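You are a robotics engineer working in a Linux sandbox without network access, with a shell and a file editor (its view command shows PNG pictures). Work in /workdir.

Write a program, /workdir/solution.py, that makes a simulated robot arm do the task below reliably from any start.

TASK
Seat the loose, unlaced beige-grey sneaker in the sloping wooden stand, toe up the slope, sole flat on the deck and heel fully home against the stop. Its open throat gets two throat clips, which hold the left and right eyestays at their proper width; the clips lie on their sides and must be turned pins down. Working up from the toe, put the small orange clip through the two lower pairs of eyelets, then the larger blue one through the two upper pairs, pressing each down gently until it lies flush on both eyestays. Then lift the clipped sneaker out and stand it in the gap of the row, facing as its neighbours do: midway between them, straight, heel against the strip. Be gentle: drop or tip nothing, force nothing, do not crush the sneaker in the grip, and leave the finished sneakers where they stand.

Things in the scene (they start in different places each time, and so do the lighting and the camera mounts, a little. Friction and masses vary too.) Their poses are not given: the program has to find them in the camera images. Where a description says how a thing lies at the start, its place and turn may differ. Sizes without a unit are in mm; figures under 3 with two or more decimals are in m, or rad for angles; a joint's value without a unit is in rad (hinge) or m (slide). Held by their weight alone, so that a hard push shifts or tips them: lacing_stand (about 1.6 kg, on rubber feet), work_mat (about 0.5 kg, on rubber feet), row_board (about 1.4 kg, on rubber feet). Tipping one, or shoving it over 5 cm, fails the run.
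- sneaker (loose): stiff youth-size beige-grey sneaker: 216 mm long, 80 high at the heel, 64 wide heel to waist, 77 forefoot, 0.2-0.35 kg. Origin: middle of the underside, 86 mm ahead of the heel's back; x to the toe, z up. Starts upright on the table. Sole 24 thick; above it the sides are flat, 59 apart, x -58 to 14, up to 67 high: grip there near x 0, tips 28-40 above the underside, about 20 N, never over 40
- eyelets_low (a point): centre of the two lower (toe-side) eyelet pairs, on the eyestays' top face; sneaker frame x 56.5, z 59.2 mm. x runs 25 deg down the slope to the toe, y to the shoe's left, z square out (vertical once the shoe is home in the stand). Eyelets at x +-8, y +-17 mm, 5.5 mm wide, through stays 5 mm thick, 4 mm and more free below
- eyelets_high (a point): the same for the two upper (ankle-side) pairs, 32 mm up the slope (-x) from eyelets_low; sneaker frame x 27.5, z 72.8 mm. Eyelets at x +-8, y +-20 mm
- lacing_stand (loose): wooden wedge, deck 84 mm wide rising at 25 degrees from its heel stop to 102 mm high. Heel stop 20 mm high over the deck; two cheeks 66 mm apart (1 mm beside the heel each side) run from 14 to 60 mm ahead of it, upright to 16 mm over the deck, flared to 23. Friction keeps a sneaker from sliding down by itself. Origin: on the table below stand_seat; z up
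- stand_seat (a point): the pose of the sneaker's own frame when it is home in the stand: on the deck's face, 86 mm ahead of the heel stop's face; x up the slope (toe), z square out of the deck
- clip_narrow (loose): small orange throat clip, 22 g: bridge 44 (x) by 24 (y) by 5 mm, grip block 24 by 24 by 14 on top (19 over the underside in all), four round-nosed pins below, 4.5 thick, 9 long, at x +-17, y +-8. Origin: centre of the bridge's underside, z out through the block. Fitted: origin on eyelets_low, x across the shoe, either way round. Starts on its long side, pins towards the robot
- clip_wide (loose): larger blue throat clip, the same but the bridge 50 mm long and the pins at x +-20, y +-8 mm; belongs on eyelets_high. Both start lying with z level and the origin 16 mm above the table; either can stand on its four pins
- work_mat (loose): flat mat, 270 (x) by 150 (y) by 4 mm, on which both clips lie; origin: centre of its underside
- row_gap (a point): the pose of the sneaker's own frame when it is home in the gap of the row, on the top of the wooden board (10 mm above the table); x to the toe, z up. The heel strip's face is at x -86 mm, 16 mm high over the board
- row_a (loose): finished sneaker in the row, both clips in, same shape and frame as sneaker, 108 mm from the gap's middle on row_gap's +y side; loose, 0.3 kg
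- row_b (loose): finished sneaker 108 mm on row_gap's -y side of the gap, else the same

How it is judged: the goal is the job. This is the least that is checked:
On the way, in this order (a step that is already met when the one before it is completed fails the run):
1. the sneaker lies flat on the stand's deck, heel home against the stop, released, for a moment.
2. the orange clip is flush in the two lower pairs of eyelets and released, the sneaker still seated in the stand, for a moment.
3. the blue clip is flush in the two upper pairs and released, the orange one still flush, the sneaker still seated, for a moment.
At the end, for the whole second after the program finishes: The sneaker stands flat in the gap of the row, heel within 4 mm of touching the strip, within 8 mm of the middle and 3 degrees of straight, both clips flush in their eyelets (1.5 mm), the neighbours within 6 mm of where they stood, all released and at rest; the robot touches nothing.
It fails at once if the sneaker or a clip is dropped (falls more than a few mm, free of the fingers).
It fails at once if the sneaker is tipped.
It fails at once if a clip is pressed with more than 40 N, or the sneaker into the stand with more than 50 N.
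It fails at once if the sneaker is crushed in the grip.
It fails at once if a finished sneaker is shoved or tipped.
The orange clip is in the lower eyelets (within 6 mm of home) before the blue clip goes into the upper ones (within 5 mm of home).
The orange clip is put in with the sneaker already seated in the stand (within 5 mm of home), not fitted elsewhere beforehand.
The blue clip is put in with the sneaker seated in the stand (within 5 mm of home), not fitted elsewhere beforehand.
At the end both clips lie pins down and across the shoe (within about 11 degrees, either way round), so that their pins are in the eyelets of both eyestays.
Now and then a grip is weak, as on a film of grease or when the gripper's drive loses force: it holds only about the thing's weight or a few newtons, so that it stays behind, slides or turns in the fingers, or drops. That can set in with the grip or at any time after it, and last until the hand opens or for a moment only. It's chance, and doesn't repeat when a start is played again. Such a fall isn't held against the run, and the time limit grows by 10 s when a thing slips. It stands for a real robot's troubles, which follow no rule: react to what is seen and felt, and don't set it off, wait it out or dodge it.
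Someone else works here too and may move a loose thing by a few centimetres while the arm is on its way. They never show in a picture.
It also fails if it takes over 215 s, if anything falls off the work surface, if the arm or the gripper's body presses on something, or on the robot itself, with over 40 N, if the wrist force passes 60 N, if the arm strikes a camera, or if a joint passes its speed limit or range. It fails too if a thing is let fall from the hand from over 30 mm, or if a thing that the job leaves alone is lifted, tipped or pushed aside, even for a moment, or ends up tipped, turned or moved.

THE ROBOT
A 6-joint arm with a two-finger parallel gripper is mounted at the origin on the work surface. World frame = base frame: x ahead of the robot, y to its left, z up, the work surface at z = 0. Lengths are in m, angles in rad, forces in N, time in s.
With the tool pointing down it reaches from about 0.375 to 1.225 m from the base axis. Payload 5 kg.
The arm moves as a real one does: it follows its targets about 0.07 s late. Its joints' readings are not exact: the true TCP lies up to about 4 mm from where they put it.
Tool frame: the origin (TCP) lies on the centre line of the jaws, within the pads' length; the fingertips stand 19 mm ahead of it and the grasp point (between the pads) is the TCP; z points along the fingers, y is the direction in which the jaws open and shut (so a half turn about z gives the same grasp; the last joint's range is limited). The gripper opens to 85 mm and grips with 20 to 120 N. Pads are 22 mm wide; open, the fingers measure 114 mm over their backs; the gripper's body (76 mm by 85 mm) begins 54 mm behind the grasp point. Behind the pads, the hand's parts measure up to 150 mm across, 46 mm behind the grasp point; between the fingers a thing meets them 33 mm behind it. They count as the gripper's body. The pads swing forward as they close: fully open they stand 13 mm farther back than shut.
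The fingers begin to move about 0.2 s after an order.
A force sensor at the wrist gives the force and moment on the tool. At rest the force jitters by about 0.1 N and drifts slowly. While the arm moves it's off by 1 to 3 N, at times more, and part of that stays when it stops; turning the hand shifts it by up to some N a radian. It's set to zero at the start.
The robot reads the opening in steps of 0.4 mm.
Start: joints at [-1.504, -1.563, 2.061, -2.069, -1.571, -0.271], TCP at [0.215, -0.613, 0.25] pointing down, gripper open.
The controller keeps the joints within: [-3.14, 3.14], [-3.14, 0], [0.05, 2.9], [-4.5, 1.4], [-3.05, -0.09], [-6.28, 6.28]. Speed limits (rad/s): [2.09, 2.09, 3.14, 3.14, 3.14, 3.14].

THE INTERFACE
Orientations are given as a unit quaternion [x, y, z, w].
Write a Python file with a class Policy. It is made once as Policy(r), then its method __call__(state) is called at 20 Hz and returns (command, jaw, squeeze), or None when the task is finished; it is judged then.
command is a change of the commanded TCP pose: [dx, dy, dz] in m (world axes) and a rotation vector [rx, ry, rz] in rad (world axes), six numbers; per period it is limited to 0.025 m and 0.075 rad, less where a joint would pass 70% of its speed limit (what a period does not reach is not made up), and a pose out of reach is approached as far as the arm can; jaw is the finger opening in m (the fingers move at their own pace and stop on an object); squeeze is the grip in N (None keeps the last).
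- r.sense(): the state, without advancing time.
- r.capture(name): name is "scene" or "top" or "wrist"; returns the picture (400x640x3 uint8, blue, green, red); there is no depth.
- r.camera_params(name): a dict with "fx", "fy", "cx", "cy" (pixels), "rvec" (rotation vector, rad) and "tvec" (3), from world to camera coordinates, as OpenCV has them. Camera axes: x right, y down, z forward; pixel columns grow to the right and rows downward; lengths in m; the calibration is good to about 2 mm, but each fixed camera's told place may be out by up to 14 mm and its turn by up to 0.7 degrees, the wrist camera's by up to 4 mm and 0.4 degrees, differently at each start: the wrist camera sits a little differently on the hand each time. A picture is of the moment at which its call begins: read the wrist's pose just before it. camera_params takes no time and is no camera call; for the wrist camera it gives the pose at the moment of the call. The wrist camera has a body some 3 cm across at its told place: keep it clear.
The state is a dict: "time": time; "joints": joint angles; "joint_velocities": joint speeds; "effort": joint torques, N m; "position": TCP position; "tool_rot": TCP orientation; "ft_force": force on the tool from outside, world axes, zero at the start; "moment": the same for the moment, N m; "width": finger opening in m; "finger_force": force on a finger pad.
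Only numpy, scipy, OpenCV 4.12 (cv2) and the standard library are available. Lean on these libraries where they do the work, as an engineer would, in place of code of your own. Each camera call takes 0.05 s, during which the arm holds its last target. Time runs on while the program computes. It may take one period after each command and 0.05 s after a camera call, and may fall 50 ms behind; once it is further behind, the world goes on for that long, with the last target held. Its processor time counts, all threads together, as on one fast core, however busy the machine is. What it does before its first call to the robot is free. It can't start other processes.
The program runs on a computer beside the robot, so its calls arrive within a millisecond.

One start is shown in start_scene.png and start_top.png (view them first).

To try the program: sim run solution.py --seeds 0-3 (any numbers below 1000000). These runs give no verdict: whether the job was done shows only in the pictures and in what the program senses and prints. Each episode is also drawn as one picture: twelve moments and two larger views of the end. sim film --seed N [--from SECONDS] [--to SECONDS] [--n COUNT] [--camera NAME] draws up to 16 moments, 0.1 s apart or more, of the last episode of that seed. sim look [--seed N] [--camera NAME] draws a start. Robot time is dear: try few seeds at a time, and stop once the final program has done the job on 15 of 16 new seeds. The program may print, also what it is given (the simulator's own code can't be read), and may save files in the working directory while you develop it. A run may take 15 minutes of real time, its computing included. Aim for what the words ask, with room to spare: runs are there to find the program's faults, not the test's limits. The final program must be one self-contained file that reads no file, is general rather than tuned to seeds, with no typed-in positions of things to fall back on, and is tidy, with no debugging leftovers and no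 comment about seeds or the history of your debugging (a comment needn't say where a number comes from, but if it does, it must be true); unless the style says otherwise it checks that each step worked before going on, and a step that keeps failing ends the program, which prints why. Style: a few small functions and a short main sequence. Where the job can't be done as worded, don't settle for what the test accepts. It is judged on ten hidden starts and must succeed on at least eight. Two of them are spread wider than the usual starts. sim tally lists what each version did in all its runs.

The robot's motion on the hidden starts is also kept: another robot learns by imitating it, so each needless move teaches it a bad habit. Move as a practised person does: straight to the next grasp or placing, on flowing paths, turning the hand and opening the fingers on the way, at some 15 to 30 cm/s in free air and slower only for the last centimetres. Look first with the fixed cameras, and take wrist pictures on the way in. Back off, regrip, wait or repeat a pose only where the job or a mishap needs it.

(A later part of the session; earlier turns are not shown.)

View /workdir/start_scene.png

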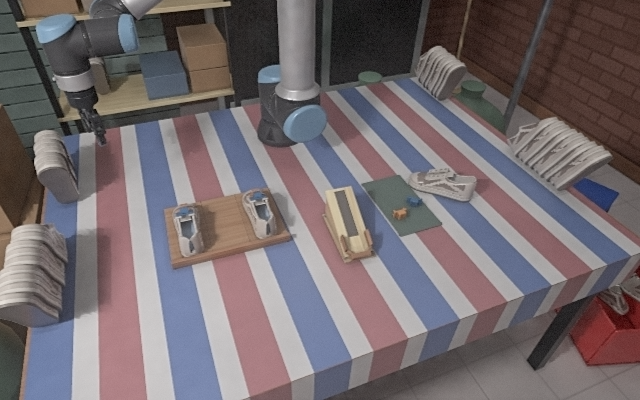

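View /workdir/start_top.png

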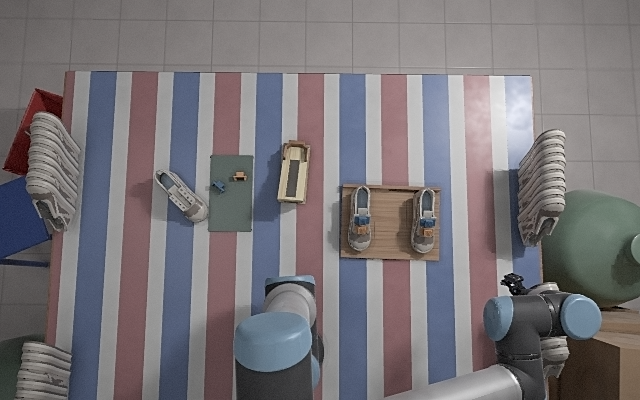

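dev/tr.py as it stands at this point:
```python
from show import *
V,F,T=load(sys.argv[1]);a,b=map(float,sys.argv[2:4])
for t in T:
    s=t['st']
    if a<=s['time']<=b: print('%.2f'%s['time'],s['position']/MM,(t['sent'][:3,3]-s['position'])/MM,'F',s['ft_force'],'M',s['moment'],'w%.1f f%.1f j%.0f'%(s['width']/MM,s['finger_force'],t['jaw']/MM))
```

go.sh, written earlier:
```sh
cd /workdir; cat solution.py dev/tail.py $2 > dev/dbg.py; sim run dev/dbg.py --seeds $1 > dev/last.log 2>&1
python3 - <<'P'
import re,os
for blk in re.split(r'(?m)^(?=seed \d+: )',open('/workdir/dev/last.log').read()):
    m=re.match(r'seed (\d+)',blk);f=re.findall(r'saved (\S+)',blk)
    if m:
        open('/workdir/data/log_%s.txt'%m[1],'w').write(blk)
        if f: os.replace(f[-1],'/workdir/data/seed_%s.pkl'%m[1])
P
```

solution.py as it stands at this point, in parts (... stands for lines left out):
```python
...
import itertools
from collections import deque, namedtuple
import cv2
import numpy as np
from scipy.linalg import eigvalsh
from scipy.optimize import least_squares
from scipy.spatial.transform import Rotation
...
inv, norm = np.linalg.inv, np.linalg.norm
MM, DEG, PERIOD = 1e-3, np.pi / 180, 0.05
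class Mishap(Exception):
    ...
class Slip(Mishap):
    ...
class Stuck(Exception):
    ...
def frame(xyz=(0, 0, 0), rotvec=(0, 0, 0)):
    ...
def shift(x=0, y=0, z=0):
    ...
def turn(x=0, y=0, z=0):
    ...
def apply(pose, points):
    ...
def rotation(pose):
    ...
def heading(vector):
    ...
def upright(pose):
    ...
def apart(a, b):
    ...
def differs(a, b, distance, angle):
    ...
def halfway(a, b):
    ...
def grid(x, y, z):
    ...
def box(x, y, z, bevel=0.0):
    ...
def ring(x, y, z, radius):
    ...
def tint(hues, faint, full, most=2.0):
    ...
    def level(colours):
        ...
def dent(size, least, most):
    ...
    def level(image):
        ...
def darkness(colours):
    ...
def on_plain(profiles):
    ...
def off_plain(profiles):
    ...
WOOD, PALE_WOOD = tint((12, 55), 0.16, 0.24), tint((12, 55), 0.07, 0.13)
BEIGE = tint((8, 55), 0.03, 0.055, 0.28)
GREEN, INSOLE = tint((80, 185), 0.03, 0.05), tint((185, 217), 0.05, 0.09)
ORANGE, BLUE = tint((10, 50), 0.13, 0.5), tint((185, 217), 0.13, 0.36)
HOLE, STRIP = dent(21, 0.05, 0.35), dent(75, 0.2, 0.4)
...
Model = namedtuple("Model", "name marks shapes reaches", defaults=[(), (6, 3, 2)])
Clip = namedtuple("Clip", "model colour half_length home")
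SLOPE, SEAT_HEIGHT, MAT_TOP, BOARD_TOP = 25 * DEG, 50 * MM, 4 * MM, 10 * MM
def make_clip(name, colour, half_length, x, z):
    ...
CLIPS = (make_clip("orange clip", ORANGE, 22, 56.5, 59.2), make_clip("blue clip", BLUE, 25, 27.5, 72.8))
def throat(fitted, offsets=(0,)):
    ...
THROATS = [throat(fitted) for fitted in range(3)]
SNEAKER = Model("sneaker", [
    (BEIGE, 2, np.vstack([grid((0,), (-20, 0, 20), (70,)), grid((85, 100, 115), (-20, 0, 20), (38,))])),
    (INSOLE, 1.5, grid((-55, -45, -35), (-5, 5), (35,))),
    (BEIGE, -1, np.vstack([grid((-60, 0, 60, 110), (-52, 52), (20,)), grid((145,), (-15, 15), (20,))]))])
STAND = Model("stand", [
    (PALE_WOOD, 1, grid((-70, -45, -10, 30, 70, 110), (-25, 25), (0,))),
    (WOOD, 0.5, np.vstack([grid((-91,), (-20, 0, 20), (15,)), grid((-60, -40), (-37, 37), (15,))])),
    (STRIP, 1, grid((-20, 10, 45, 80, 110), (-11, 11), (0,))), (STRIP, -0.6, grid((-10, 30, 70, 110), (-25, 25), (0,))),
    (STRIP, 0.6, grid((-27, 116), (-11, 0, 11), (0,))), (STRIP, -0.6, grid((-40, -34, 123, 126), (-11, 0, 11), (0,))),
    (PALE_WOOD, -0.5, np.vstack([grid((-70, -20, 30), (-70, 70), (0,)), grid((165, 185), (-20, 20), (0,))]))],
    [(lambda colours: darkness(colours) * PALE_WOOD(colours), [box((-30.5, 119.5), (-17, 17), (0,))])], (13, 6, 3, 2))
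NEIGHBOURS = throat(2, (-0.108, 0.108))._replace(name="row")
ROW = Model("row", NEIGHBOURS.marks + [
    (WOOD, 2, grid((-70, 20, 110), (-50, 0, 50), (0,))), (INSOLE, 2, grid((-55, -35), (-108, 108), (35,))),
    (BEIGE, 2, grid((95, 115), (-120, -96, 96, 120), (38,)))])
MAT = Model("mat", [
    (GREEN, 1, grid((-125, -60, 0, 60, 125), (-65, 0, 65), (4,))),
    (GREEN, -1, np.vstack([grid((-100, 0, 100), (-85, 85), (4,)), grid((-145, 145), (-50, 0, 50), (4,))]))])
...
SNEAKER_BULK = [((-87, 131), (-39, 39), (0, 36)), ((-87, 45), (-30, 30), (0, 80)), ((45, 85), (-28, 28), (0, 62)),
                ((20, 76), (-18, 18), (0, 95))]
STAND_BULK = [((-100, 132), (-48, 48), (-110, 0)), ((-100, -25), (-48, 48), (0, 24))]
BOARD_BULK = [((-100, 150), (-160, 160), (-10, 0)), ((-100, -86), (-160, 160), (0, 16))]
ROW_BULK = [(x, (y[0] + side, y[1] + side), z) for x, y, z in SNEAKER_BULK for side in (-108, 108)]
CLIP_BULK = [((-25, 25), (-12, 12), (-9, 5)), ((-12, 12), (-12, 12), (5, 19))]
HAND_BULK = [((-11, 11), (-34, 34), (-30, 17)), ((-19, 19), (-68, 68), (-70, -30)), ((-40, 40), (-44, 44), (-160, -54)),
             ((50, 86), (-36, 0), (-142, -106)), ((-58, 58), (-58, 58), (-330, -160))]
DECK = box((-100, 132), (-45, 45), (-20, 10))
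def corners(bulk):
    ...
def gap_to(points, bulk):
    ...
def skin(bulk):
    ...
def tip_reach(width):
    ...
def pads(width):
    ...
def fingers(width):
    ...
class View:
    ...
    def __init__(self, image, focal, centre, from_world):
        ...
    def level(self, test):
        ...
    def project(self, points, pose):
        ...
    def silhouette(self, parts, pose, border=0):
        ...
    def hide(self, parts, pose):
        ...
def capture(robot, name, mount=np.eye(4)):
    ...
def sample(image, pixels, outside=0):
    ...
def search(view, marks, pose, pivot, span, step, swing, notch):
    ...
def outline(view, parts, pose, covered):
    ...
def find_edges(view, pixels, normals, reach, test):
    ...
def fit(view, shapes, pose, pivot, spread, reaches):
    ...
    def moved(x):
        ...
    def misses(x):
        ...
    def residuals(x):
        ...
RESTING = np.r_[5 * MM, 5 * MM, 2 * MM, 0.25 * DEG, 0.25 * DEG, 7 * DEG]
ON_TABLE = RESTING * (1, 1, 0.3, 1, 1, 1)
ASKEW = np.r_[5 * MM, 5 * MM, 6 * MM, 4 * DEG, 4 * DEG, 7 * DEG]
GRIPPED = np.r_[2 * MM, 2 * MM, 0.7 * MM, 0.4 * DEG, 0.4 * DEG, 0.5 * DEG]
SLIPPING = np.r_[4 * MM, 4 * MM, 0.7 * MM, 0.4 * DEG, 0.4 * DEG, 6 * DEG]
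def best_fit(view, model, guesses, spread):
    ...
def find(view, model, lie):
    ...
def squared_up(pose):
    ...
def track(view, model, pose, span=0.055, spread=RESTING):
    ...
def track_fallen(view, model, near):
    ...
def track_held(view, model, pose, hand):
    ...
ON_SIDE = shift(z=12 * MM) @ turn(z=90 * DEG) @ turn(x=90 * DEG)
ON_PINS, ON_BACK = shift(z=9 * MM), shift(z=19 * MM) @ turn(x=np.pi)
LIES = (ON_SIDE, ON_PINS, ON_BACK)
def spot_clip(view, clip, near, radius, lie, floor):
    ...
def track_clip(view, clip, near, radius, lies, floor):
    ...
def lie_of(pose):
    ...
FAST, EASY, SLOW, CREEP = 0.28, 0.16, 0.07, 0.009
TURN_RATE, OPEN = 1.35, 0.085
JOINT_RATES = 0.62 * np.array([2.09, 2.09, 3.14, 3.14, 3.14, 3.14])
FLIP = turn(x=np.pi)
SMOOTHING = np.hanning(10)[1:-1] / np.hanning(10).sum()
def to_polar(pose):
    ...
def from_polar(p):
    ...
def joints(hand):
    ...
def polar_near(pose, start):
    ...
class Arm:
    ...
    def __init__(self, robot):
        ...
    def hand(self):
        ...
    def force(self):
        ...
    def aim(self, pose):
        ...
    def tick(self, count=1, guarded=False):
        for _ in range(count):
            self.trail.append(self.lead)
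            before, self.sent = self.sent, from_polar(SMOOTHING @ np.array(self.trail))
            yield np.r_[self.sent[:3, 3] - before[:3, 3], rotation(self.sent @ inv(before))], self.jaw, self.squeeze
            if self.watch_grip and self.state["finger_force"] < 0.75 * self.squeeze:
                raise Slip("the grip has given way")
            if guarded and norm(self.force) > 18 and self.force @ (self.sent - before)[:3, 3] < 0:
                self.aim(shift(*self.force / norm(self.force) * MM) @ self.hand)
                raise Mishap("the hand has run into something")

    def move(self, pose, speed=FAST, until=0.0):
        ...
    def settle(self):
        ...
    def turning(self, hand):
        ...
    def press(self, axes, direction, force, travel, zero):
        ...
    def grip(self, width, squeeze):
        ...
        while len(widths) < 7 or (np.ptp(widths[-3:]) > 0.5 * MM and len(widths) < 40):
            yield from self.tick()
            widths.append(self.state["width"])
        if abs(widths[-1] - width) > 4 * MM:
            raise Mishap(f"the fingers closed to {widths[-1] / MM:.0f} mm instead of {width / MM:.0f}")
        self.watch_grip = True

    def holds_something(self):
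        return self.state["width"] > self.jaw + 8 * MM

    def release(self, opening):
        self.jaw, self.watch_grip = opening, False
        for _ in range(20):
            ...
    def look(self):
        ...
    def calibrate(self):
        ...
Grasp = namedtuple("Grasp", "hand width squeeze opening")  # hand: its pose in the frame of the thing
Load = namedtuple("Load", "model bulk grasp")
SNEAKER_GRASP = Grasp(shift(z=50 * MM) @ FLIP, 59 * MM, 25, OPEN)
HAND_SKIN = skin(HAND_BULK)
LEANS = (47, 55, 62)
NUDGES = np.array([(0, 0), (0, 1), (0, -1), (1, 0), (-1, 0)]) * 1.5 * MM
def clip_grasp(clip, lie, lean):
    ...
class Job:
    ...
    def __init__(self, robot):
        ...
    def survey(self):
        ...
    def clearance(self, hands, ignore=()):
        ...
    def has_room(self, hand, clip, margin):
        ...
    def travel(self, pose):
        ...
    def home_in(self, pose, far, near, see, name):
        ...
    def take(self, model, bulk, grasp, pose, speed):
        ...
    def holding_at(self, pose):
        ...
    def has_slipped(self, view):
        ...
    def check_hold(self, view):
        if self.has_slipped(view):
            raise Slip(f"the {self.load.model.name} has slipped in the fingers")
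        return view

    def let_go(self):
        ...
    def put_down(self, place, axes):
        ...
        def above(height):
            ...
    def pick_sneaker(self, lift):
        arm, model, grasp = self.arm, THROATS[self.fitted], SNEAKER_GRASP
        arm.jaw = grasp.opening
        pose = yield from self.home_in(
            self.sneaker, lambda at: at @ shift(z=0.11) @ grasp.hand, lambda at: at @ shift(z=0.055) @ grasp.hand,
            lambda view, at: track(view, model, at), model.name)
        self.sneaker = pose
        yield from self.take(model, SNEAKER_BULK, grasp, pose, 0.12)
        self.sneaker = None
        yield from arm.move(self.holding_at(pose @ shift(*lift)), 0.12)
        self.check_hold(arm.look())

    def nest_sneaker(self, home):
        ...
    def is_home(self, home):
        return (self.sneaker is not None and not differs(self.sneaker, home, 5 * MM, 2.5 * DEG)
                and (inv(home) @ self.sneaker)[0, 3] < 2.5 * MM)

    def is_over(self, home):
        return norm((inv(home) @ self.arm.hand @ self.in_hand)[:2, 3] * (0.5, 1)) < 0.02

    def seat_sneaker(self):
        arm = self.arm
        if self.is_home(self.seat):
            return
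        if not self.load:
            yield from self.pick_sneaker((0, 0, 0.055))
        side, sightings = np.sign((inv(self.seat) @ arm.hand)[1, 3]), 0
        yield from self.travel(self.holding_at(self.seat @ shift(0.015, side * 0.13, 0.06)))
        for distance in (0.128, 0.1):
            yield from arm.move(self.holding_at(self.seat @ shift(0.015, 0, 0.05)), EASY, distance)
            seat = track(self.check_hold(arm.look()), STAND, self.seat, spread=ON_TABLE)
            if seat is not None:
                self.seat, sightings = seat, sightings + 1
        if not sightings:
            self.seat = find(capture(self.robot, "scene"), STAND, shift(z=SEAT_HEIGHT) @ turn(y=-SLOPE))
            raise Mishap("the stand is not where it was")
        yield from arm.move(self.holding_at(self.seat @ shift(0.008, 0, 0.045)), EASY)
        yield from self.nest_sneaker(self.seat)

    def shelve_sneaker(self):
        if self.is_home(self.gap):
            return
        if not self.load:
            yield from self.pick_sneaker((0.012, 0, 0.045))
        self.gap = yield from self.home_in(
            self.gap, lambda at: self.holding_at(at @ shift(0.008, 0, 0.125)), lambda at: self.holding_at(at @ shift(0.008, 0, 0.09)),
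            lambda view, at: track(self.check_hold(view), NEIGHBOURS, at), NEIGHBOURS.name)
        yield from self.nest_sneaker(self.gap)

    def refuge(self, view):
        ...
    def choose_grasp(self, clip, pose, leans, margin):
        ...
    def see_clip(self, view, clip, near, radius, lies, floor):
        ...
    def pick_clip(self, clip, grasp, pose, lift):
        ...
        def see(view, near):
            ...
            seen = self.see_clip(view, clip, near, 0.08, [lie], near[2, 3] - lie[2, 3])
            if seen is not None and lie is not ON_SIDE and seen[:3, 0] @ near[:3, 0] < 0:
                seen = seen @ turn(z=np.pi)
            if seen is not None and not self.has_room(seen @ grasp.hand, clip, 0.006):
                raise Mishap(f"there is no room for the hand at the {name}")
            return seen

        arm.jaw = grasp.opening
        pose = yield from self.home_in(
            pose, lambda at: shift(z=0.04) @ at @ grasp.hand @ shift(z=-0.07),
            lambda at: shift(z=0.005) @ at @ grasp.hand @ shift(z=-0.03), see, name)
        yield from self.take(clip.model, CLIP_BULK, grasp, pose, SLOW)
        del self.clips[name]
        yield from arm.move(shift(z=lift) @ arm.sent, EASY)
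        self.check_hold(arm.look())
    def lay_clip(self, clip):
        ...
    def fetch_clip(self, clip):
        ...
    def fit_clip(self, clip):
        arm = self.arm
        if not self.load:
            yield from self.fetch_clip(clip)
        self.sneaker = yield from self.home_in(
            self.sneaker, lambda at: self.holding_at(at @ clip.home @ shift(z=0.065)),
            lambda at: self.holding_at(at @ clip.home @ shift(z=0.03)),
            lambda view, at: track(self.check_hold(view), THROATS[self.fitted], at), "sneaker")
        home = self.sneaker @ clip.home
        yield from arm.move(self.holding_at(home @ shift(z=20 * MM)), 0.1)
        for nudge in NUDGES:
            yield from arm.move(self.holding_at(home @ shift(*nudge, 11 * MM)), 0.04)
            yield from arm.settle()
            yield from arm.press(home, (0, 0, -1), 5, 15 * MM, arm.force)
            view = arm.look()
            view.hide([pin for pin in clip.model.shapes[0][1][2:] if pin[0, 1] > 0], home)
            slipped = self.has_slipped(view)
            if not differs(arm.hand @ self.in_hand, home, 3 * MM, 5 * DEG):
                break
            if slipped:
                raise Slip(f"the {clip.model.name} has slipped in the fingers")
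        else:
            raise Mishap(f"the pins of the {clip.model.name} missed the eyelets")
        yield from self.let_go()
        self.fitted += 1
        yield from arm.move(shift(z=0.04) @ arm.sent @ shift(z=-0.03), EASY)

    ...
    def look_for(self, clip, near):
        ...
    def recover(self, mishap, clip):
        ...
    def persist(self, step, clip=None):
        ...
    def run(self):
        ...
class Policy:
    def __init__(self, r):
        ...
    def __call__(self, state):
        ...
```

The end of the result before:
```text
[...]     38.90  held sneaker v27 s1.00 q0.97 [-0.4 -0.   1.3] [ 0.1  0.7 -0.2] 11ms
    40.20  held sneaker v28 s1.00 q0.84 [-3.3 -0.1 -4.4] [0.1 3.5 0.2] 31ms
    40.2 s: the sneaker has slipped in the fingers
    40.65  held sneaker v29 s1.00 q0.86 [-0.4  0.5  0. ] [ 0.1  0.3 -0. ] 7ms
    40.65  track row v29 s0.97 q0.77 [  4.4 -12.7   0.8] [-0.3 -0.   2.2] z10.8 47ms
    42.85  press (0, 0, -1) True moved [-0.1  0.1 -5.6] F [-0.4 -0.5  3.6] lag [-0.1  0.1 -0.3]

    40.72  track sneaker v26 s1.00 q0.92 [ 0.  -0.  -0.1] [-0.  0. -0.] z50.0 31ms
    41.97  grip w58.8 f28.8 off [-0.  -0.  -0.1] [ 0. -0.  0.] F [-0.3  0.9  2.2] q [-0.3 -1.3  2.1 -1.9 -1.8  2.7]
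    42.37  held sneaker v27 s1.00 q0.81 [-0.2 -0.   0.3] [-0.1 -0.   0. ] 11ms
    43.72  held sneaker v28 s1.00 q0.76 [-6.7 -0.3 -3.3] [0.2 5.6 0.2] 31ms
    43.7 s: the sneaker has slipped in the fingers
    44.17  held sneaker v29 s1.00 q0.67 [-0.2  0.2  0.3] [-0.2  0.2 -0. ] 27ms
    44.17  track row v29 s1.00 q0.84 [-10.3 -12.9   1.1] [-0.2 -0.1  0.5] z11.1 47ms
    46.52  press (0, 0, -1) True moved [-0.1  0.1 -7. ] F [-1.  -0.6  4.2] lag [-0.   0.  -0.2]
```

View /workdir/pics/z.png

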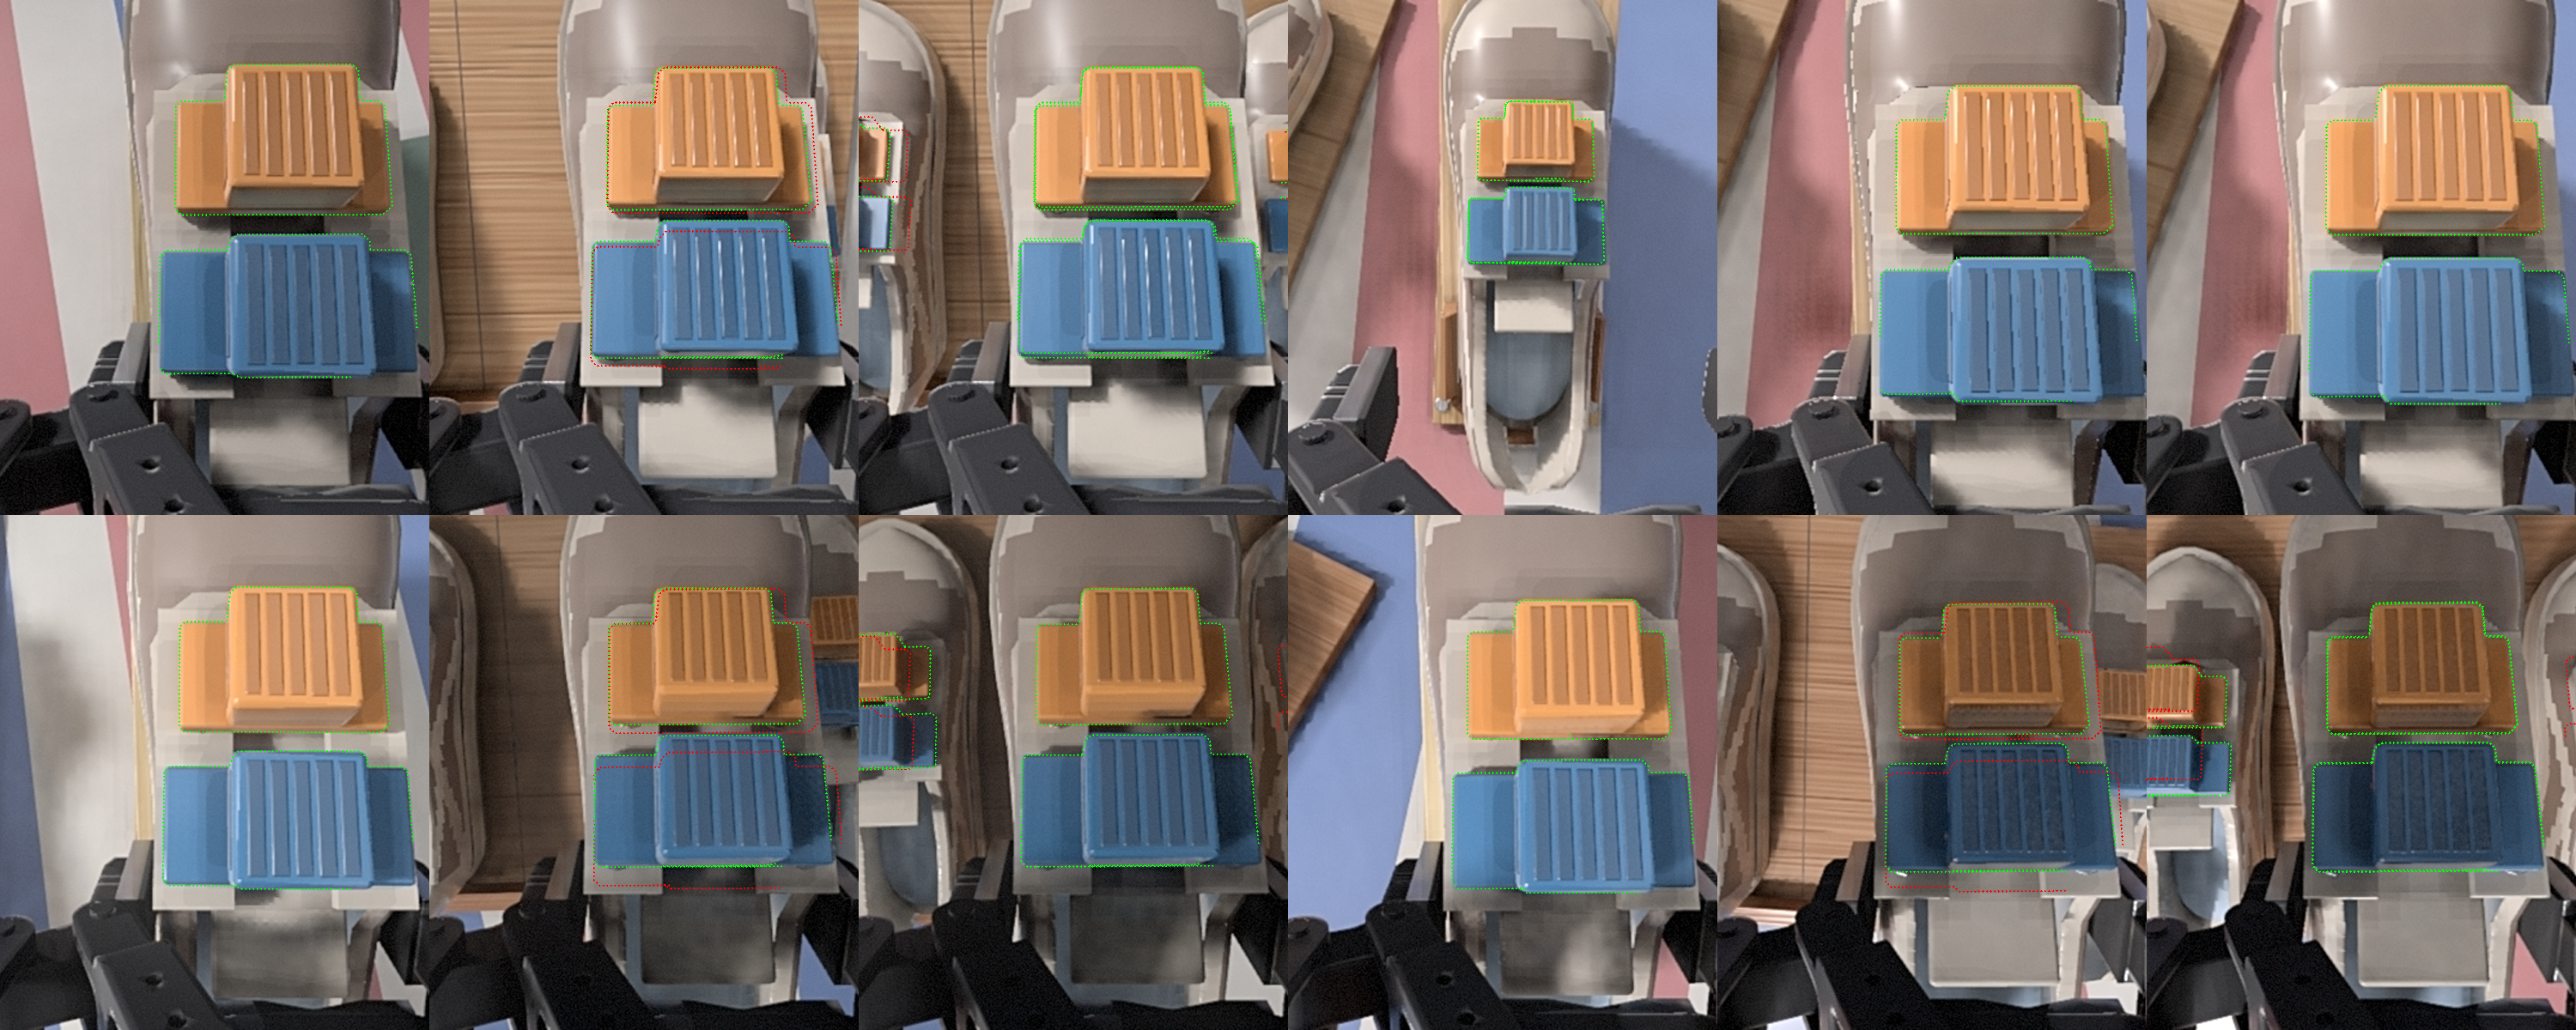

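```bash
cd /workdir/dev; python3 tr.py 12 41.4 43.1 | cut -c1-170;echo; python3 tr.py 20 38.9 40.3 ; echo; python3 tr.py 22 42.4 43.8
```

```text
41.40 [492.28  86.15 112.2 ] [ 2.78 -0.75 13.66] F [-0.07  1.7  -2.54] M [-0.29 -1.22  0.  ] w58.8 f28.6 j47
41.50 [494.16  85.75 120.42] [ 2.7  -1.73 11.03] F [ 0.91 -0.06 -3.95] M [-0.29 -1.34  0.01] w58.8 f28.6 j47
41.55 [494.55  85.44 124.22] [ 5.25 -4.47 12.62] F [-0.76  1.01 -3.91] M [-0.19 -1.17 -0.03] w58.8 f28.6 j47
41.60 [496.12  84.3  129.42] [ 8.06 -8.61 12.63] F [-1.23  1.4  -1.61] M [-0.11 -1.12 -0.07] w58.8 f28.6 j47
41.65 [498.83  81.7  134.87] [ 11.09 -13.61  12.28] F [-0.72  2.12 -2.54] M [-0.04 -1.07 -0.09] w58.8 f28.6 j47
41.70 [502.8   77.11 140.18] [ 13.74 -18.43  11.98] F [-0.35  2.59 -1.32] M [-0.   -1.05 -0.1 ] w58.8 f28.6 j47
41.75 [508.12  70.33 145.36] [ 15.28 -22.02  11.61] F [ 1.29  1.17 -1.74] M [-0.05 -1.05 -0.08] w58.8 f28.6 j47
41.80 [514.41  61.63 150.4 ] [ 15.62 -23.97  10.94] F [ 0.62  1.93 -2.84] M [-0.1  -1.1  -0.06] w58.8 f28.6 j47
41.85 [521.17  51.68 155.29] [ 15.2  -24.78   9.75] F [ 1.89  1.25 -1.24] M [-0.2  -1.09 -0.01] w58.8 f28.6 j47
41.90 [527.91  41.13 159.8 ] [ 14.6 -25.3   8.2] F [ 2.65  0.91 -3.41] M [-0.22 -1.05 -0.01] w58.8 f28.6 j47
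41.95 [534.41  30.36 163.74] [ 14.14 -26.09   6.55] F [ 1.4   0.55 -2.24] M [-0.21 -1.02 -0.  ] w58.8 f28.6 j47
42.00 [540.63  19.32 166.96] [ 13.85 -27.17   5.16] F [-0.02 -0.04 -0.38] M [-0.15 -0.79 -0.  ] w58.8 f26.8 j47
42.05 [546.72   7.9  169.47] [ 13.52 -28.34   4.26] F [ 0.58  1.51 -2.51] M [-0.12 -1.02 -0.04] w58.4 f32.0 j47
42.10 [552.66  -4.04 171.46] [ 13.06 -29.26   3.83] F [ 2.35  2.57 -4.3 ] M [-0.15 -0.96 -0.01] w58.4 f32.1 j47
42.15 [558.43 -16.43 173.14] [ 12.42 -29.87   3.69] F [ 1.78  1.98 -3.51] M [-0.18 -0.91 -0.01] w58.4 f32.1 j47
42.20 [563.95 -29.19 174.7 ] [ 11.68 -30.25   3.65] F [-1.14  0.42 -2.57] M [-0.2  -0.87 -0.02] w58.4 f32.1 j47
42.25 [569.18 -42.14 176.21] [ 10.91 -30.55   3.65] F [-0.26  0.05 -2.65] M [-0.17 -0.81 -0.  ] w58.4 f32.1 j47
42.30 [574.08 -55.23 177.73] [ 10.12 -30.81   3.63] F [-0.07  0.51 -2.11] M [-0.18 -0.77 -0.  ] w58.4 f32.1 j47
42.35 [578.63 -68.44 179.23] [  9.35 -31.07   3.63] F [-0.37  0.25 -0.28] M [-0.15 -0.74 -0.  ] w58.4 f32.1 j47
42.40 [582.84 -81.77 180.73] [  8.56 -31.29   3.59] F [ 0.11  0.38 -0.74] M [-0.16 -0.7  -0.  ] w58.4 f32.1 j47
42.45 [586.72 -95.19 182.21] [  7.78 -31.49   3.58] F [-1.2   0.02 -1.99] M [-0.15 -0.64  0.  ] w58.4 f32.1 j47
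42.50 [ 590.26 -108.71  183.69] [  7.   -31.68   3.55] F [ 0.14  0.17 -2.57] M [-0.14 -0.62  0.  ] w58.4 f32.1 j47
42.55 [ 593.45 -122.3   185.12] [  6.25 -31.86   3.56] F [-0.26  2.68 -1.51] M [-0.15 -0.56 -0.01] w58.4 f32.1 j47
42.60 [ 596.32 -136.01  186.6 ] [  5.46 -31.87   3.5 ] F [-0.68  2.26 -3.35] M [-0.13 -0.52  0.  ] w58.4 f32.0 j47
42.65 [ 598.86 -149.74  188.04] [  4.65 -31.63   3.36] F [ 0.58  0.43 -3.29] M [-0.15 -0.49  0.  ] w58.4 f32.0 j47
42.70 [ 601.05 -163.45  189.46] [  3.85 -31.12   2.91] F [ 1.04 -1.   -2.87] M [-0.16 -0.45  0.02] w58.4 f32.0 j47
42.75 [ 602.9  -177.01  190.78] [  3.08 -30.57   2.01] F [-1.01 -0.83 -2.67] M [-0.15 -0.4   0.01] w58.4 f32.0 j47
42.80 [ 604.4  -190.32  191.83] [  2.37 -30.26   0.7 ] F [ 0.23 -1.28 -1.62] M [-0.15 -0.36  0.  ] w58.4 f32.0 j47
42.85 [ 605.61 -203.43  192.44] [  1.68 -30.38  -0.84] F [ 1.81 -0.74 -2.1 ] M [-0.09 -0.32 -0.  ] w58.4 f32.0 j47
42.90 [ 606.53 -216.48  192.42] [  1.01 -30.87  -2.22] F [ 1.5  -1.19 -2.21] M [-0.06 -0.29  0.01] w58.4 f32.1 j47
42.95 [ 607.14 -229.66  191.74] [  0.34 -31.35  -3.18] F [ 0.23  0.94 -1.65] M [-0.04 -0.25  0.  ] w58.4 f32.1 j47
43.00 [ 607.46 -243.06  190.51] [ -0.31 -30.88  -3.54] F [ 1.66  0.08 -3.35] M [-0.06 -0.24  0.  ] w58.4 f32.0 j47
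43.05 [ 607.47 -256.57  188.95] [ -0.82 -28.5   -3.34] F [ 1.49 -1.62 -1.47] M [-0.13 -0.19  0.  ] w58.4 f32.0 j47

38.90 [631.1  -51.17 113.12] [ 2.54 -0.77 13.76] F [ 1.97 -2.64 -3.82] M [-0.25 -1.27 -0.06] w58.8 f29.0 j47
39.00 [632.98 -51.58 121.46] [ 1.44 -1.99 11.08] F [ 2.1  -2.38 -5.49] M [-0.27 -1.4  -0.06] w58.8 f29.1 j47
39.05 [633.13 -51.93 125.16] [ 1.75 -5.37 12.96] F [ 1.07 -2.12 -5.37] M [-0.15 -1.3  -0.1 ] w58.8 f29.0 j47
39.10 [633.85 -53.22 130.42] [  1.05 -10.5   13.26] F [ 1.13 -1.14 -4.4 ] M [-0.03 -1.32 -0.15] w58.8 f29.0 j47
39.15 [634.51 -56.38 136.05] [ -0.1  -16.45  13.22] F [ 2.05 -0.86 -4.26] M [ 0.05 -1.33 -0.2 ] w58.8 f29.0 j47
39.20 [634.8  -61.96 141.68] [ -1.37 -22.05  13.15] F [ 2.56 -0.32 -3.64] M [ 0.08 -1.34 -0.22] w58.8 f29.0 j47
39.25 [634.51 -70.12 147.29] [ -2.49 -26.28  12.82] F [ 2.6  -0.55 -3.26] M [ 0.05 -1.28 -0.18] w58.8 f29.0 j47
39.30 [633.72 -80.52 152.84] [ -3.45 -28.71  11.92] F [ 0.89 -0.32 -3.42] M [-0.04 -1.22 -0.14] w58.8 f29.0 j47
39.35 [632.5  -92.43 158.2 ] [ -4.28 -29.84  10.37] F [ 1.5  -2.23 -4.19] M [-0.13 -1.14 -0.09] w58.8 f29.0 j47
39.40 [ 630.91 -105.1   163.09] [ -5.05 -30.41   8.48] F [ 3.41 -2.17 -2.96] M [-0.16 -1.08 -0.06] w58.8 f29.0 j47
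39.45 [ 628.93 -118.1   167.15] [ -5.76 -30.84   6.77] F [ 1.85 -2.41 -2.72] M [-0.17 -1.04 -0.08] w58.8 f29.0 j47
39.50 [ 626.7  -131.34  170.5 ] [ -6.53 -31.09   5.45] F [ 3.14 -1.42 -3.14] M [-0.16 -0.99 -0.08] w58.8 f29.0 j47
39.55 [ 624.09 -144.72  173.1 ] [ -7.24 -31.19   4.77] F [ 3.36 -2.46 -3.39] M [-0.17 -0.94 -0.07] w58.8 f29.0 j47
39.60 [ 621.15 -158.19  175.23] [ -7.9  -31.12   4.56] F [ 2.54 -1.78 -2.82] M [-0.18 -0.9  -0.06] w58.8 f29.0 j47
39.65 [ 617.9  -171.63  177.16] [ -8.54 -30.99   4.55] F [ 3.47 -1.42 -2.36] M [-0.18 -0.85 -0.05] w58.8 f29.0 j47
39.70 [ 614.36 -185.06  179.07] [ -9.16 -30.79   4.56] F [ 0.49 -2.63 -2.68] M [-0.13 -0.64 -0.07] w58.8 f27.1 j47
39.75 [ 610.54 -198.38  180.93] [ -9.81 -30.6    4.62] F [ 2.36 -2.91 -3.96] M [-0.23 -1.11 -0.06] w58.4 f33.7 j47
39.80 [ 606.45 -211.64  182.84] [-10.46 -30.38   4.62] F [ 2.77 -0.93 -4.42] M [-0.14 -0.6  -0.06] w58.4 f33.6 j47
39.85 [ 602.08 -224.8   184.77] [-11.08 -30.06   4.6 ] F [ 3.73 -0.66 -3.3 ] M [-0.12 -0.59 -0.06] w58.4 f33.6 j47
39.90 [ 597.43 -237.86  186.68] [-11.59 -29.52   4.45] F [ 4.19 -1.02 -3.49] M [-0.14 -0.58 -0.06] w58.4 f33.6 j47
39.95 [ 592.51 -250.74  188.56] [-11.99 -28.78   3.88] F [ 3.32 -0.45 -3.02] M [-0.14 -0.53 -0.07] w58.4 f33.6 j47
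40.00 [ 587.42 -263.36  190.34] [-12.38 -28.02   2.67] F [ 1.42 -2.5  -4.4 ] M [-0.15 -0.47 -0.05] w58.4 f33.6 j47
40.05 [ 582.17 -275.64  191.79] [-12.84 -27.46   0.86] F [ 2.25 -2.08 -3.96] M [-0.13 -0.41 -0.06] w58.4 f33.6 j47
40.10 [ 576.76 -287.64  192.61] [-13.39 -27.1   -1.21] F [ 2.46 -1.32 -1.13] M [-0.1  -0.37 -0.06] w58.4 f33.6 j47
40.15 [ 571.15 -299.45  192.59] [-13.76 -26.43  -2.99] F [ 4.87 -3.1  -1.47] M [-0.09 -0.32 -0.06] w58.4 f33.6 j47
40.20 [ 565.3  -311.07  191.67] [-13.41 -24.59  -3.96] F [ 1.   -2.16 -2.13] M [-0.11 -0.27 -0.05] w58.4 f33.6 j47
40.30 [ 556.9  -326.24  189.25] [ -9.42 -17.    -3.09] F [ 3.37  1.82 -1.58] M [ 0.54 -0.49 -0.11] w58.4 f33.6 j47

42.47 [590.29 -79.43 122.24] [ 1.73 -1.38 11.08] F [-0.05  0.73 -3.6 ] M [ 0.24 -1.33  0.01] w58.8 f28.4 j47
42.52 [590.51 -79.54 125.97] [ 2.45 -4.73 12.94] F [-1.33  2.57 -3.81] M [ 0.36 -1.21 -0.08] w58.8 f28.3 j47
42.57 [591.41 -80.57 131.25] [ 2.44 -9.96 13.23] F [-0.24  2.51 -2.58] M [ 0.46 -1.23 -0.13] w58.8 f28.4 j47
42.62 [592.49 -83.43 136.89] [  2.09 -16.12  13.19] F [-0.6   2.63 -1.91] M [ 0.52 -1.02 -0.17] w58.8 f27.2 j47
42.67 [593.52 -88.79 142.5 ] [  1.55 -21.95  13.15] F [-2.39  1.86 -0.84] M [ 0.38 -0.32 -0.15] w58.4 f32.8 j47
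42.72 [594.3  -96.84 148.12] [  0.99 -26.34  12.79] F [-0.91  4.55 -2.85] M [ 0.5  -1.01 -0.15] w58.4 f32.8 j47
42.77 [ 594.91 -107.19  153.68] [  0.3  -28.92  11.84] F [-0.57  2.72 -2.45] M [ 0.4  -1.09 -0.09] w58.4 f32.8 j47
42.82 [ 595.27 -119.14  159.04] [ -0.42 -30.14  10.25] F [-1.9   4.47 -1.32] M [ 0.3  -1.06 -0.06] w58.4 f32.8 j47
42.87 [ 595.33 -131.91  163.88] [ -1.14 -30.82   8.36] F [ 1.27  2.1  -1.39] M [ 0.23 -1.01 -0.02] w58.4 f32.8 j47
42.92 [ 595.08 -145.06  167.96] [ -1.87 -31.33   6.59] F [ 0.66  1.51 -1.93] M [ 0.22 -0.96 -0.03] w58.4 f32.8 j47
42.97 [ 594.51 -158.46  171.21] [ -2.62 -31.73   5.31] F [ 1.16  0.79 -0.94] M [ 0.21 -0.94 -0.02] w58.4 f32.8 j47
43.02 [ 593.59 -172.06  173.76] [ -3.33 -31.93   4.63] F [ 0.28  2.39 -1.62] M [ 0.2  -0.89 -0.02] w58.4 f32.8 j47
43.07 [ 592.34 -185.8   175.84] [ -4.03 -31.97   4.41] F [-0.04  2.64 -2.8 ] M [ 0.18 -0.84 -0.03] w58.4 f32.8 j47
43.12 [ 590.78 -199.58  177.71] [ -4.71 -31.91   4.39] F [ 0.16  2.53 -3.74] M [ 0.15 -0.8  -0.02] w58.4 f32.8 j47
43.17 [ 588.91 -213.37  179.54] [ -5.41 -31.79   4.41] F [ 0.85  2.22 -2.18] M [ 0.14 -0.74 -0.01] w58.4 f32.8 j47
43.22 [ 586.73 -227.1   181.37] [ -6.1  -31.67   4.42] F [ 1.    1.6  -2.81] M [ 0.13 -0.7  -0.01] w58.4 f32.8 j47
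43.27 [ 584.26 -240.79  183.21] [ -6.8  -31.52   4.41] F [-0.56  0.78 -3.89] M [ 0.11 -0.65 -0.01] w58.4 f32.8 j47
43.32 [ 581.47 -254.4   185.04] [ -7.48 -31.38   4.42] F [ 0.42  2.05 -3.32] M [ 0.11 -0.6  -0.02] w58.4 f32.8 j47
43.37 [ 578.4  -267.97  186.87] [ -8.1  -30.92   4.36] F [-0.89  1.31 -1.75] M [ 0.1  -0.56 -0.02] w58.4 f32.8 j47
43.42 [ 575.03 -281.43  188.7 ] [ -8.47 -29.77   4.1 ] F [-0.4  -0.11 -1.89] M [ 0.06 -0.5  -0.03] w58.4 f32.8 j47
43.47 [ 571.43 -294.61  190.48] [ -8.58 -28.     3.39] F [ 1.71  0.81 -2.26] M [-0.02 -0.42 -0.01] w58.4 f32.8 j47
43.52 [ 567.71 -307.16  192.08] [ -8.6  -26.26   2.12] F [ 1.02  0.72 -2.07] M [-0.04 -0.37 -0.01] w58.4 f32.8 j47
43.57 [ 564.   -318.94  193.33] [ -8.81 -25.19   0.3 ] F [-0.03  1.7  -1.78] M [-0.02 -0.31 -0.01] w58.4 f32.8 j47
43.62 [ 560.26 -330.03  193.91] [ -9.37 -25.22  -1.65] F [ 0.39  1.35 -2.67] M [ 0.04 -0.29 -0.02] w58.4 f32.8 j47
43.67 [ 556.39 -340.84  193.65] [-10.17 -25.85  -3.26] F [ 1.08  0.17 -1.2 ] M [ 0.09 -0.29 -0.03] w58.4 f32.8 j47
43.72 [ 552.22 -351.82  192.59] [-10.66 -25.69  -4.12] F [ 0.99  0.81 -1.03] M [ 0.08 -0.27 -0.03] w58.4 f32.8 j47
```

```bash
cd /workdir && python3 - <<'E'
s=open('solution.py').read()
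def rep(a,b,n=1):
    global s
    assert s.count(a)==1,a
    s=s.replace(a,b)
s=s.replace("ON_TABLE","KNOWN_HEIGHT")
rep('''        arm.jaw = grasp.opening
        pose = yield from self.home_in(
            self.sneaker, lambda at: at @ shift(z=0.11)''','''        arm.jaw, spread = grasp.opening, KNOWN_HEIGHT if self.fitted else RESTING
        pose = yield from self.home_in(
            self.sneaker, lambda at: at @ shift(z=0.11)''')
rep("track(view, model, at), model.name)","track(view, model, at, spread=spread), model.name)")
a=s.index("    def seat_sneaker");b=s.index("    def shelve_sneaker")
s=s[:a]+'''    def sight_stand(self):
        """Bring the sneaker over the stand from the side, where it doesn't hide the deck from the camera."""
        arm = self.arm
        side, sightings = np.sign((inv(self.seat) @ arm.hand)[1, 3]), 0
        yield from self.travel(self.holding_at(self.seat @ shift(0.015, side * 0.13, 0.06)))
        for distance in (0.128, 0.1):
            yield from arm.move(self.holding_at(self.seat @ shift(0.015, 0, 0.05)), EASY, distance)
            seat = track(self.check_hold(arm.look()), STAND, self.seat, spread=KNOWN_HEIGHT)
            if seat is not None:
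                self.seat, sightings = seat, sightings + 1
        if not sightings:
            self.seat = find(capture(self.robot, "scene"), STAND, shift(z=SEAT_HEIGHT) @ turn(y=-SLOPE))
            raise Mishap("the stand is not where it was")

    def seat_sneaker(self):
        if self.is_home(self.seat):
            return
        if not self.load:
            yield from self.pick_sneaker((0, 0, 0.055))
        if not self.is_over(self.seat):
            yield from self.sight_stand()
        yield from self.arm.move(self.holding_at(self.seat @ shift(0.008, 0, 0.045)), EASY)
        yield from self.nest_sneaker(self.seat)

'''+s[b:]
rep('''            if self.watch_grip and self.state["finger_force"] < 0.75 * self.squeeze:''','''            if self.watch_grip and not self.grips_firmly():''')
rep('''    def holds_something(self):''','''    def grips_firmly(self):
        return self.state["finger_force"] > 0.75 * self.squeeze

    def holds_something(self):''')
rep('''            self.has_slipped(view)
            if clip:
                yield from self.lay_clip(clip)
            else:
''','''            steady = not self.has_slipped(view) and arm.grips_firmly()
            if clip:
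                yield from self.lay_clip(clip)
            elif steady and self.is_over(self.gap if self.fitted else self.seat):
                arm.watch_grip = True
                return
            else:
''')
open('solution.py','w').write(s)
E
cat > dev/inj.py <<'E'

_g4=Arm.grip;_N=[]
def _g5(s,*a):
    yield from _g4(s,*a); _N.append(s.state['time'])
Arm.grip=_g5
_P2=Policy
class Policy(_P2):
    def __call__(s,st):
        c=_P2.__call__(s,st)
        if c is not None and len(_N)==INJ[0] and 0<st['time']-_N[-1]-INJ[1]<.3:
            print('inject',st['time'],st['position']/MM); c=(c[0],s.job.load.grasp.width+.004 if s.job.load else c[1],c[2])
        return c
E
(cat dev/inj.py; echo "INJ=(2,1.2)") > dev/i1.py; bash dev/go.sh 19,23 dev/i1.py; grep -v "held\|track s" dev/last.log | cut -c1-160
```

```text
seed 19: ran (56.79 s, 0.74 s of it while the program computed)
  peaks (forces smoothed over 0.04 s; joint_speed as a share of its limit): {'wrist_N': 13.28, 'joint_speed': 0.58}
  printed:
    7.45  grip w58.8 f30.3 off [ 0.1 -0.1 -0.1] [ 0.  0. -0.] F [-0.1  0.3  1.4] q [ 0.6 -1.3  2.2 -2.5 -1.6  1. ]
    12.65  press (0, 0, -1) True moved [-0.2  0.1 -2.6] F [ 1.5 -0.7  6.3] lag [ 0.2 -0.  -0.5]
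    13.35  press (-1, 0, 0) True moved [-4.  -0.1 -0. ] F [ 4.1 -0.8  2.6] lag [-0.5  0.   0.1]
    15.35  see orange clip v9 s1.00 q0.82 [-12.8   0.3 -14. ] [-0.  10.2  0. ] z16.3 43ms
    15.90  see orange clip v10 s1.00 q0.83 [-2.5 -0.2  1. ] [-0.   0.3 -0. ] z16.1 43ms
    17.10  grip w22.5 f40.0 off [-0.   0.  -0.1] [-0. -0. -0.] F [-0.4 -0.9  3.7] q [ 0.1 -1.3  2.2 -2.  -1.5  3.3]
    inject 18.35 [525.7 206.1 131.7]
    inject 18.4 [528.1 201.5 134.9]
    inject 18.45 [530.4 196.9 138. ]
    inject 18.5 [532.7 192.3 141.2]
    inject 18.55 [535.  187.7 144.3]
    18.6 s: the grip has given way
    20.40  see orange clip v12 s1.00 q0.00 None 3ms
    20.40  see orange clip v12 s1.00 q0.71 [ 48.7  15.  213.2] [ 33.  -37.1  87.7] z22.5 127ms
    21.43  see orange clip v13 s1.00 q0.82 [ 4.6 -0.7  2.3] [ 0.  -0.   0.8] z20.1 43ms
    21.93  see orange clip v14 s1.00 q0.81 [-0.3  1.   2.5] [-0.   0.   0.8] z17.7 43ms
    23.18  grip w42.4 f39.8 off [ 0.1 -0.2 -0.1] [0. 0. 0.] F [-1.   0.2  6. ] q [ 0.3 -1.4  2.5 -2.3 -2.3  2.1]
    23.3 s: the grip has given way
    27.43  press (0, 0, -1) True moved [  0.1   0.  -12.2] F [-1.1 -0.4  9.4] lag [-0.1 -0.  -0.4]
    28.73  see orange clip v16 s1.00 q0.00 None 7ms
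    28.73  see orange clip v16 s1.00 q0.80 [-0.2 -0.   6.7] [-35.  -35.5  85. ] z17.0 115ms
    30.04  see orange clip v17 s1.00 q0.90 [0.5 0.3 1.1] [0.1 0.1 0. ] z17.3 39ms
    30.54  see orange clip v18 s1.00 q0.82 [-0.3 -1.   0.4] [-0.1  0.3 -0. ] z16.3 40ms
    31.74  grip w22.5 f39.8 off [ 0.1 -0.  -0. ] [0. 0. 0.] F [-1.9  0.2  2.7] q [ 0.6 -1.2  2.5 -3.2 -2.3  1.2]
    35.94  press (0, 0, -1) True moved [ -0.   -0.1 -11. ] F [-0.3 -1.5  9.9] lag [ 0.   0.1 -0.6]
    38.04  see blue clip v23 s1.00 q0.68 [15.5  0.3  3.8] [ 0.  -2.3 -0. ] z16.3 43ms
    38.54  see blue clip v24 s1.00 q0.87 [ 1.5 -0.2 -0.6] [-0.1 -0.3  0. ] z16.1 43ms
    39.74  grip w22.5 f40.0 off [ 0.1 -0.  -0. ] [0. 0. 0.] F [-2.1  0.6  2.6] q [ 0.4 -1.1  2.5 -3.4 -2.2  0.9]
    43.79  press (0, 0, -1) True moved [  0.    0.  -10.1] F [-0.3 -0.4  6.5] lag [ 0.   0.  -0.6]
    48.64  grip w58.8 f28.9 off [-0.   0.  -0.1] [-0. -0. -0.] F [0.1 0.1 2. ] q [-0.2 -1.3  2.  -1.9 -1.7  3. ]
    50.79  track row v32 s0.50 q0.68 [15.4 20.7 -0.5] [-0.2 -0.   0.7] z9.5 47ms
    51.04  track row v33 s0.81 q0.77 [-0.5 -0.9  1.1] [ 0.1 -0.3 -0.3] z10.6 52ms
    51.34  track row v34 s0.96 q0.70 [ 0.1 -0.2  0.2] [-0.3  0.1  0.1] z10.8 47ms
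    53.29  press (0, 0, -1) True moved [-0.1  0.1 -3.7] F [ 2.5 -1.5 10.4] lag [-0.1  0.1 -0.3]
    54.19  press (-1, 0, 0) True moved [-5.3 -0.2 -0.2] F [6.3 0.2 1.2] lag [-0.7  0.2  0.4]
    saved /workdir/data/run_21573265374.pkl
seed 23: ran (58.99 s, 0.89 s of it while the program computed)
  peaks (forces smoothed over 0.04 s; joint_speed as a share of its limit): {'wrist_N': 13.41, 'joint_speed': 0.54}; upsets: ['sneaker was moved 27 mm at 5.0 s'
  printed:
    7.51  grip w58.8 f29.2 off [-0.   0.1 -0.1] [-0. -0.  0.] F [-2.5 -1.5  1.7] q [ 0.5 -1.2  2.1 -2.4 -1.6  4.3]
    11.76  press (0, 0, -1) True moved [-0.2  0.  -2.4] F [1.6 0.2 6.1] lag [ 0.1  0.  -0.4]
    12.51  press (-1, 0, 0) True moved [-4.2  0.  -0.1] F [8.1 0.2 4.7] lag [-0.5  0.   0.2]
    14.16  see orange clip v10 s1.00 q0.92 [13.6  0.7 -2. ] [-0.  -6.1  0. ] z16.7 46ms
    14.66  see orange clip v11 s1.00 q0.87 [-0.2  0.6 -0.1] [-0.  -0.1 -0. ] z17.3 47ms
    15.86  grip w22.5 f39.1 off [-0.   0.  -0.2] [-0. -0. -0.] F [-1.6 -2.4  2.2] q [ 0.  -1.   1.8 -1.6 -1.5  3.2]
    inject 17.1083 [603.5 170.6 153.1]
    inject 17.1583 [601.2 167.  156.3]
    inject 17.2083 [598.9 163.5 159.6]
    inject 17.2583 [596.6 159.9 162.9]
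    inject 17.3083 [594.2 156.5 166.2]
    17.4 s: the grip has given way
    19.16  see orange clip v13 s1.00 q0.00 None 8ms
    19.16  see orange clip v13 s1.00 q0.86 [ -1.6 -80.9 148.8] [ 39.6  25.1 -60. ] z22.8 118ms
    20.08  see orange clip v14 s1.00 q0.91 [1.3 0.7 0. ] [  0.    0.  177.2] z22.7 67ms
    20.58  see orange clip v15 s1.00 q0.76 [ 0.2 -0.   0.7] [  0.    0.  178.6] z22.1 47ms
    21.78  grip w41.3 f39.8 off [ 0.1 -0.1 -0.2] [-0.1 -0.1 -0.1] F [-1.7 -1.2  5.9] q [ 0.2 -1.2  2.1 -1.9 -2.1  2.5]
    22.0 s: the orange clip has slipped in the fingers
    25.34  press (0, 0, -1) True moved [ 0.1  0.  -4.7] F [-1.2 -1.3  5.2] lag [-0.  -0.  -0.5]
    26.64  see orange clip v18 s0.91 q0.00 None 4ms
    26.64  see orange clip v18 s0.91 q0.93 [ 3.   0.6 16.2] [-42.6 -26.9  80.8] z16.5 123ms
    27.97  see orange clip v19 s0.91 q0.86 [ 0.2 -0.5 -0.2] [0.  0.7 0. ] z16.0 39ms
    28.47  see orange clip v20 s0.91 q0.83 [-0.1 -0.2 -0.1] [-0.  -0.2 -0. ] z15.8 39ms
    29.67  grip w22.5 f39.2 off [ 0.1 -0.  -0.1] [-0.1 -0.1 -0.1] F [-1.6  1.1  2. ] q [ 0.4 -1.1  2.2 -3.  -2.3  1.2]
    33.92  press (0, 0, -1) True moved [  0.    0.  -11.3] F [-0.2 -0.5  8.3] lag [-0.   0.  -0.6]
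    36.27  see blue clip v25 s1.00 q0.80 [ 5.1 -0.3 10.2] [-0.1 -1.4  0. ] z15.7 43ms
    36.77  see blue clip v26 s1.00 q0.70 [ 0.1  0.5 -0.1] [-0.1  0.4  0. ] z16.3 43ms
    37.97  grip w22.5 f39.2 off [ 0.  -0.1 -0.1] [-0.1 -0.2 -0.4] F [-0.6  0.1  3.2] q [ 0.4 -1.1  2.1 -1.9 -2.1  2.4]
    38.1 s: the grip has given way
    39.92  see blue clip v27 s1.00 q0.00 None 3ms
    39.92  see blue clip v27 s1.00 q0.84 [-4.8  0.3 43.9] [ -99.  -100.1   44.1] z16.4 119ms
    40.14  see blue clip v28 s1.00 q0.88 [ 0.1 -0.3 -0.1] [ 0. -0. -0.] z16.0 39ms
    40.64  see blue clip v29 s1.00 q0.72 [-0.1 -0.1 -0.5] [0.  0.2 0. ] z16.0 39ms
    41.84  grip w22.5 f39.5 off [ 0.  -0.  -0.1] [-0.1 -0.2 -0.4] F [-1. -0.  3.] q [ 0.4 -1.1  2.1 -1.9 -2.1  2.4]
    46.34  press (0, 0, -1) True moved [  0.    0.  -11.2] F [-0.6 -0.6  9.7] lag [ 0.   0.  -0.7]
    51.19  grip w58.8 f29.4 off [-0.  -0.  -0.1] [-0.1 -0.2 -0.3] F [-2.6 -2.2  2.7] q [-0.2 -1.4  2.1 -1.9 -1.6 -3.2]
    53.39  track row v37 s0.68 q0.84 [ -2.5 -20.7   0.9] [-0.1 -0.   3.3] z10.9 40ms
    53.69  track row v38 s1.00 q0.78 [-0.1 -0.1  0.1] [-0.2  0.   0. ] z11.0 43ms
    55.69  press (0, 0, -1) True moved [-0.3  0.2 -3.8] F [ 2.1 -1.5 12.5] lag [ 0.1 -0.1 -0.4]
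    56.39  press (-1, 0, 0) True moved [-4.1 -0.1 -0.1] F [ 6.4 -0.4  4.1] lag [-0.8  0.1  0.2]
    saved /workdir/data/run_12519224104.pkl
seed 19 drawn, picture: /workdir/pics/film_53_19.png
seed 23 drawn, picture: /workdir/pics/film_53_23.png
2 run
```

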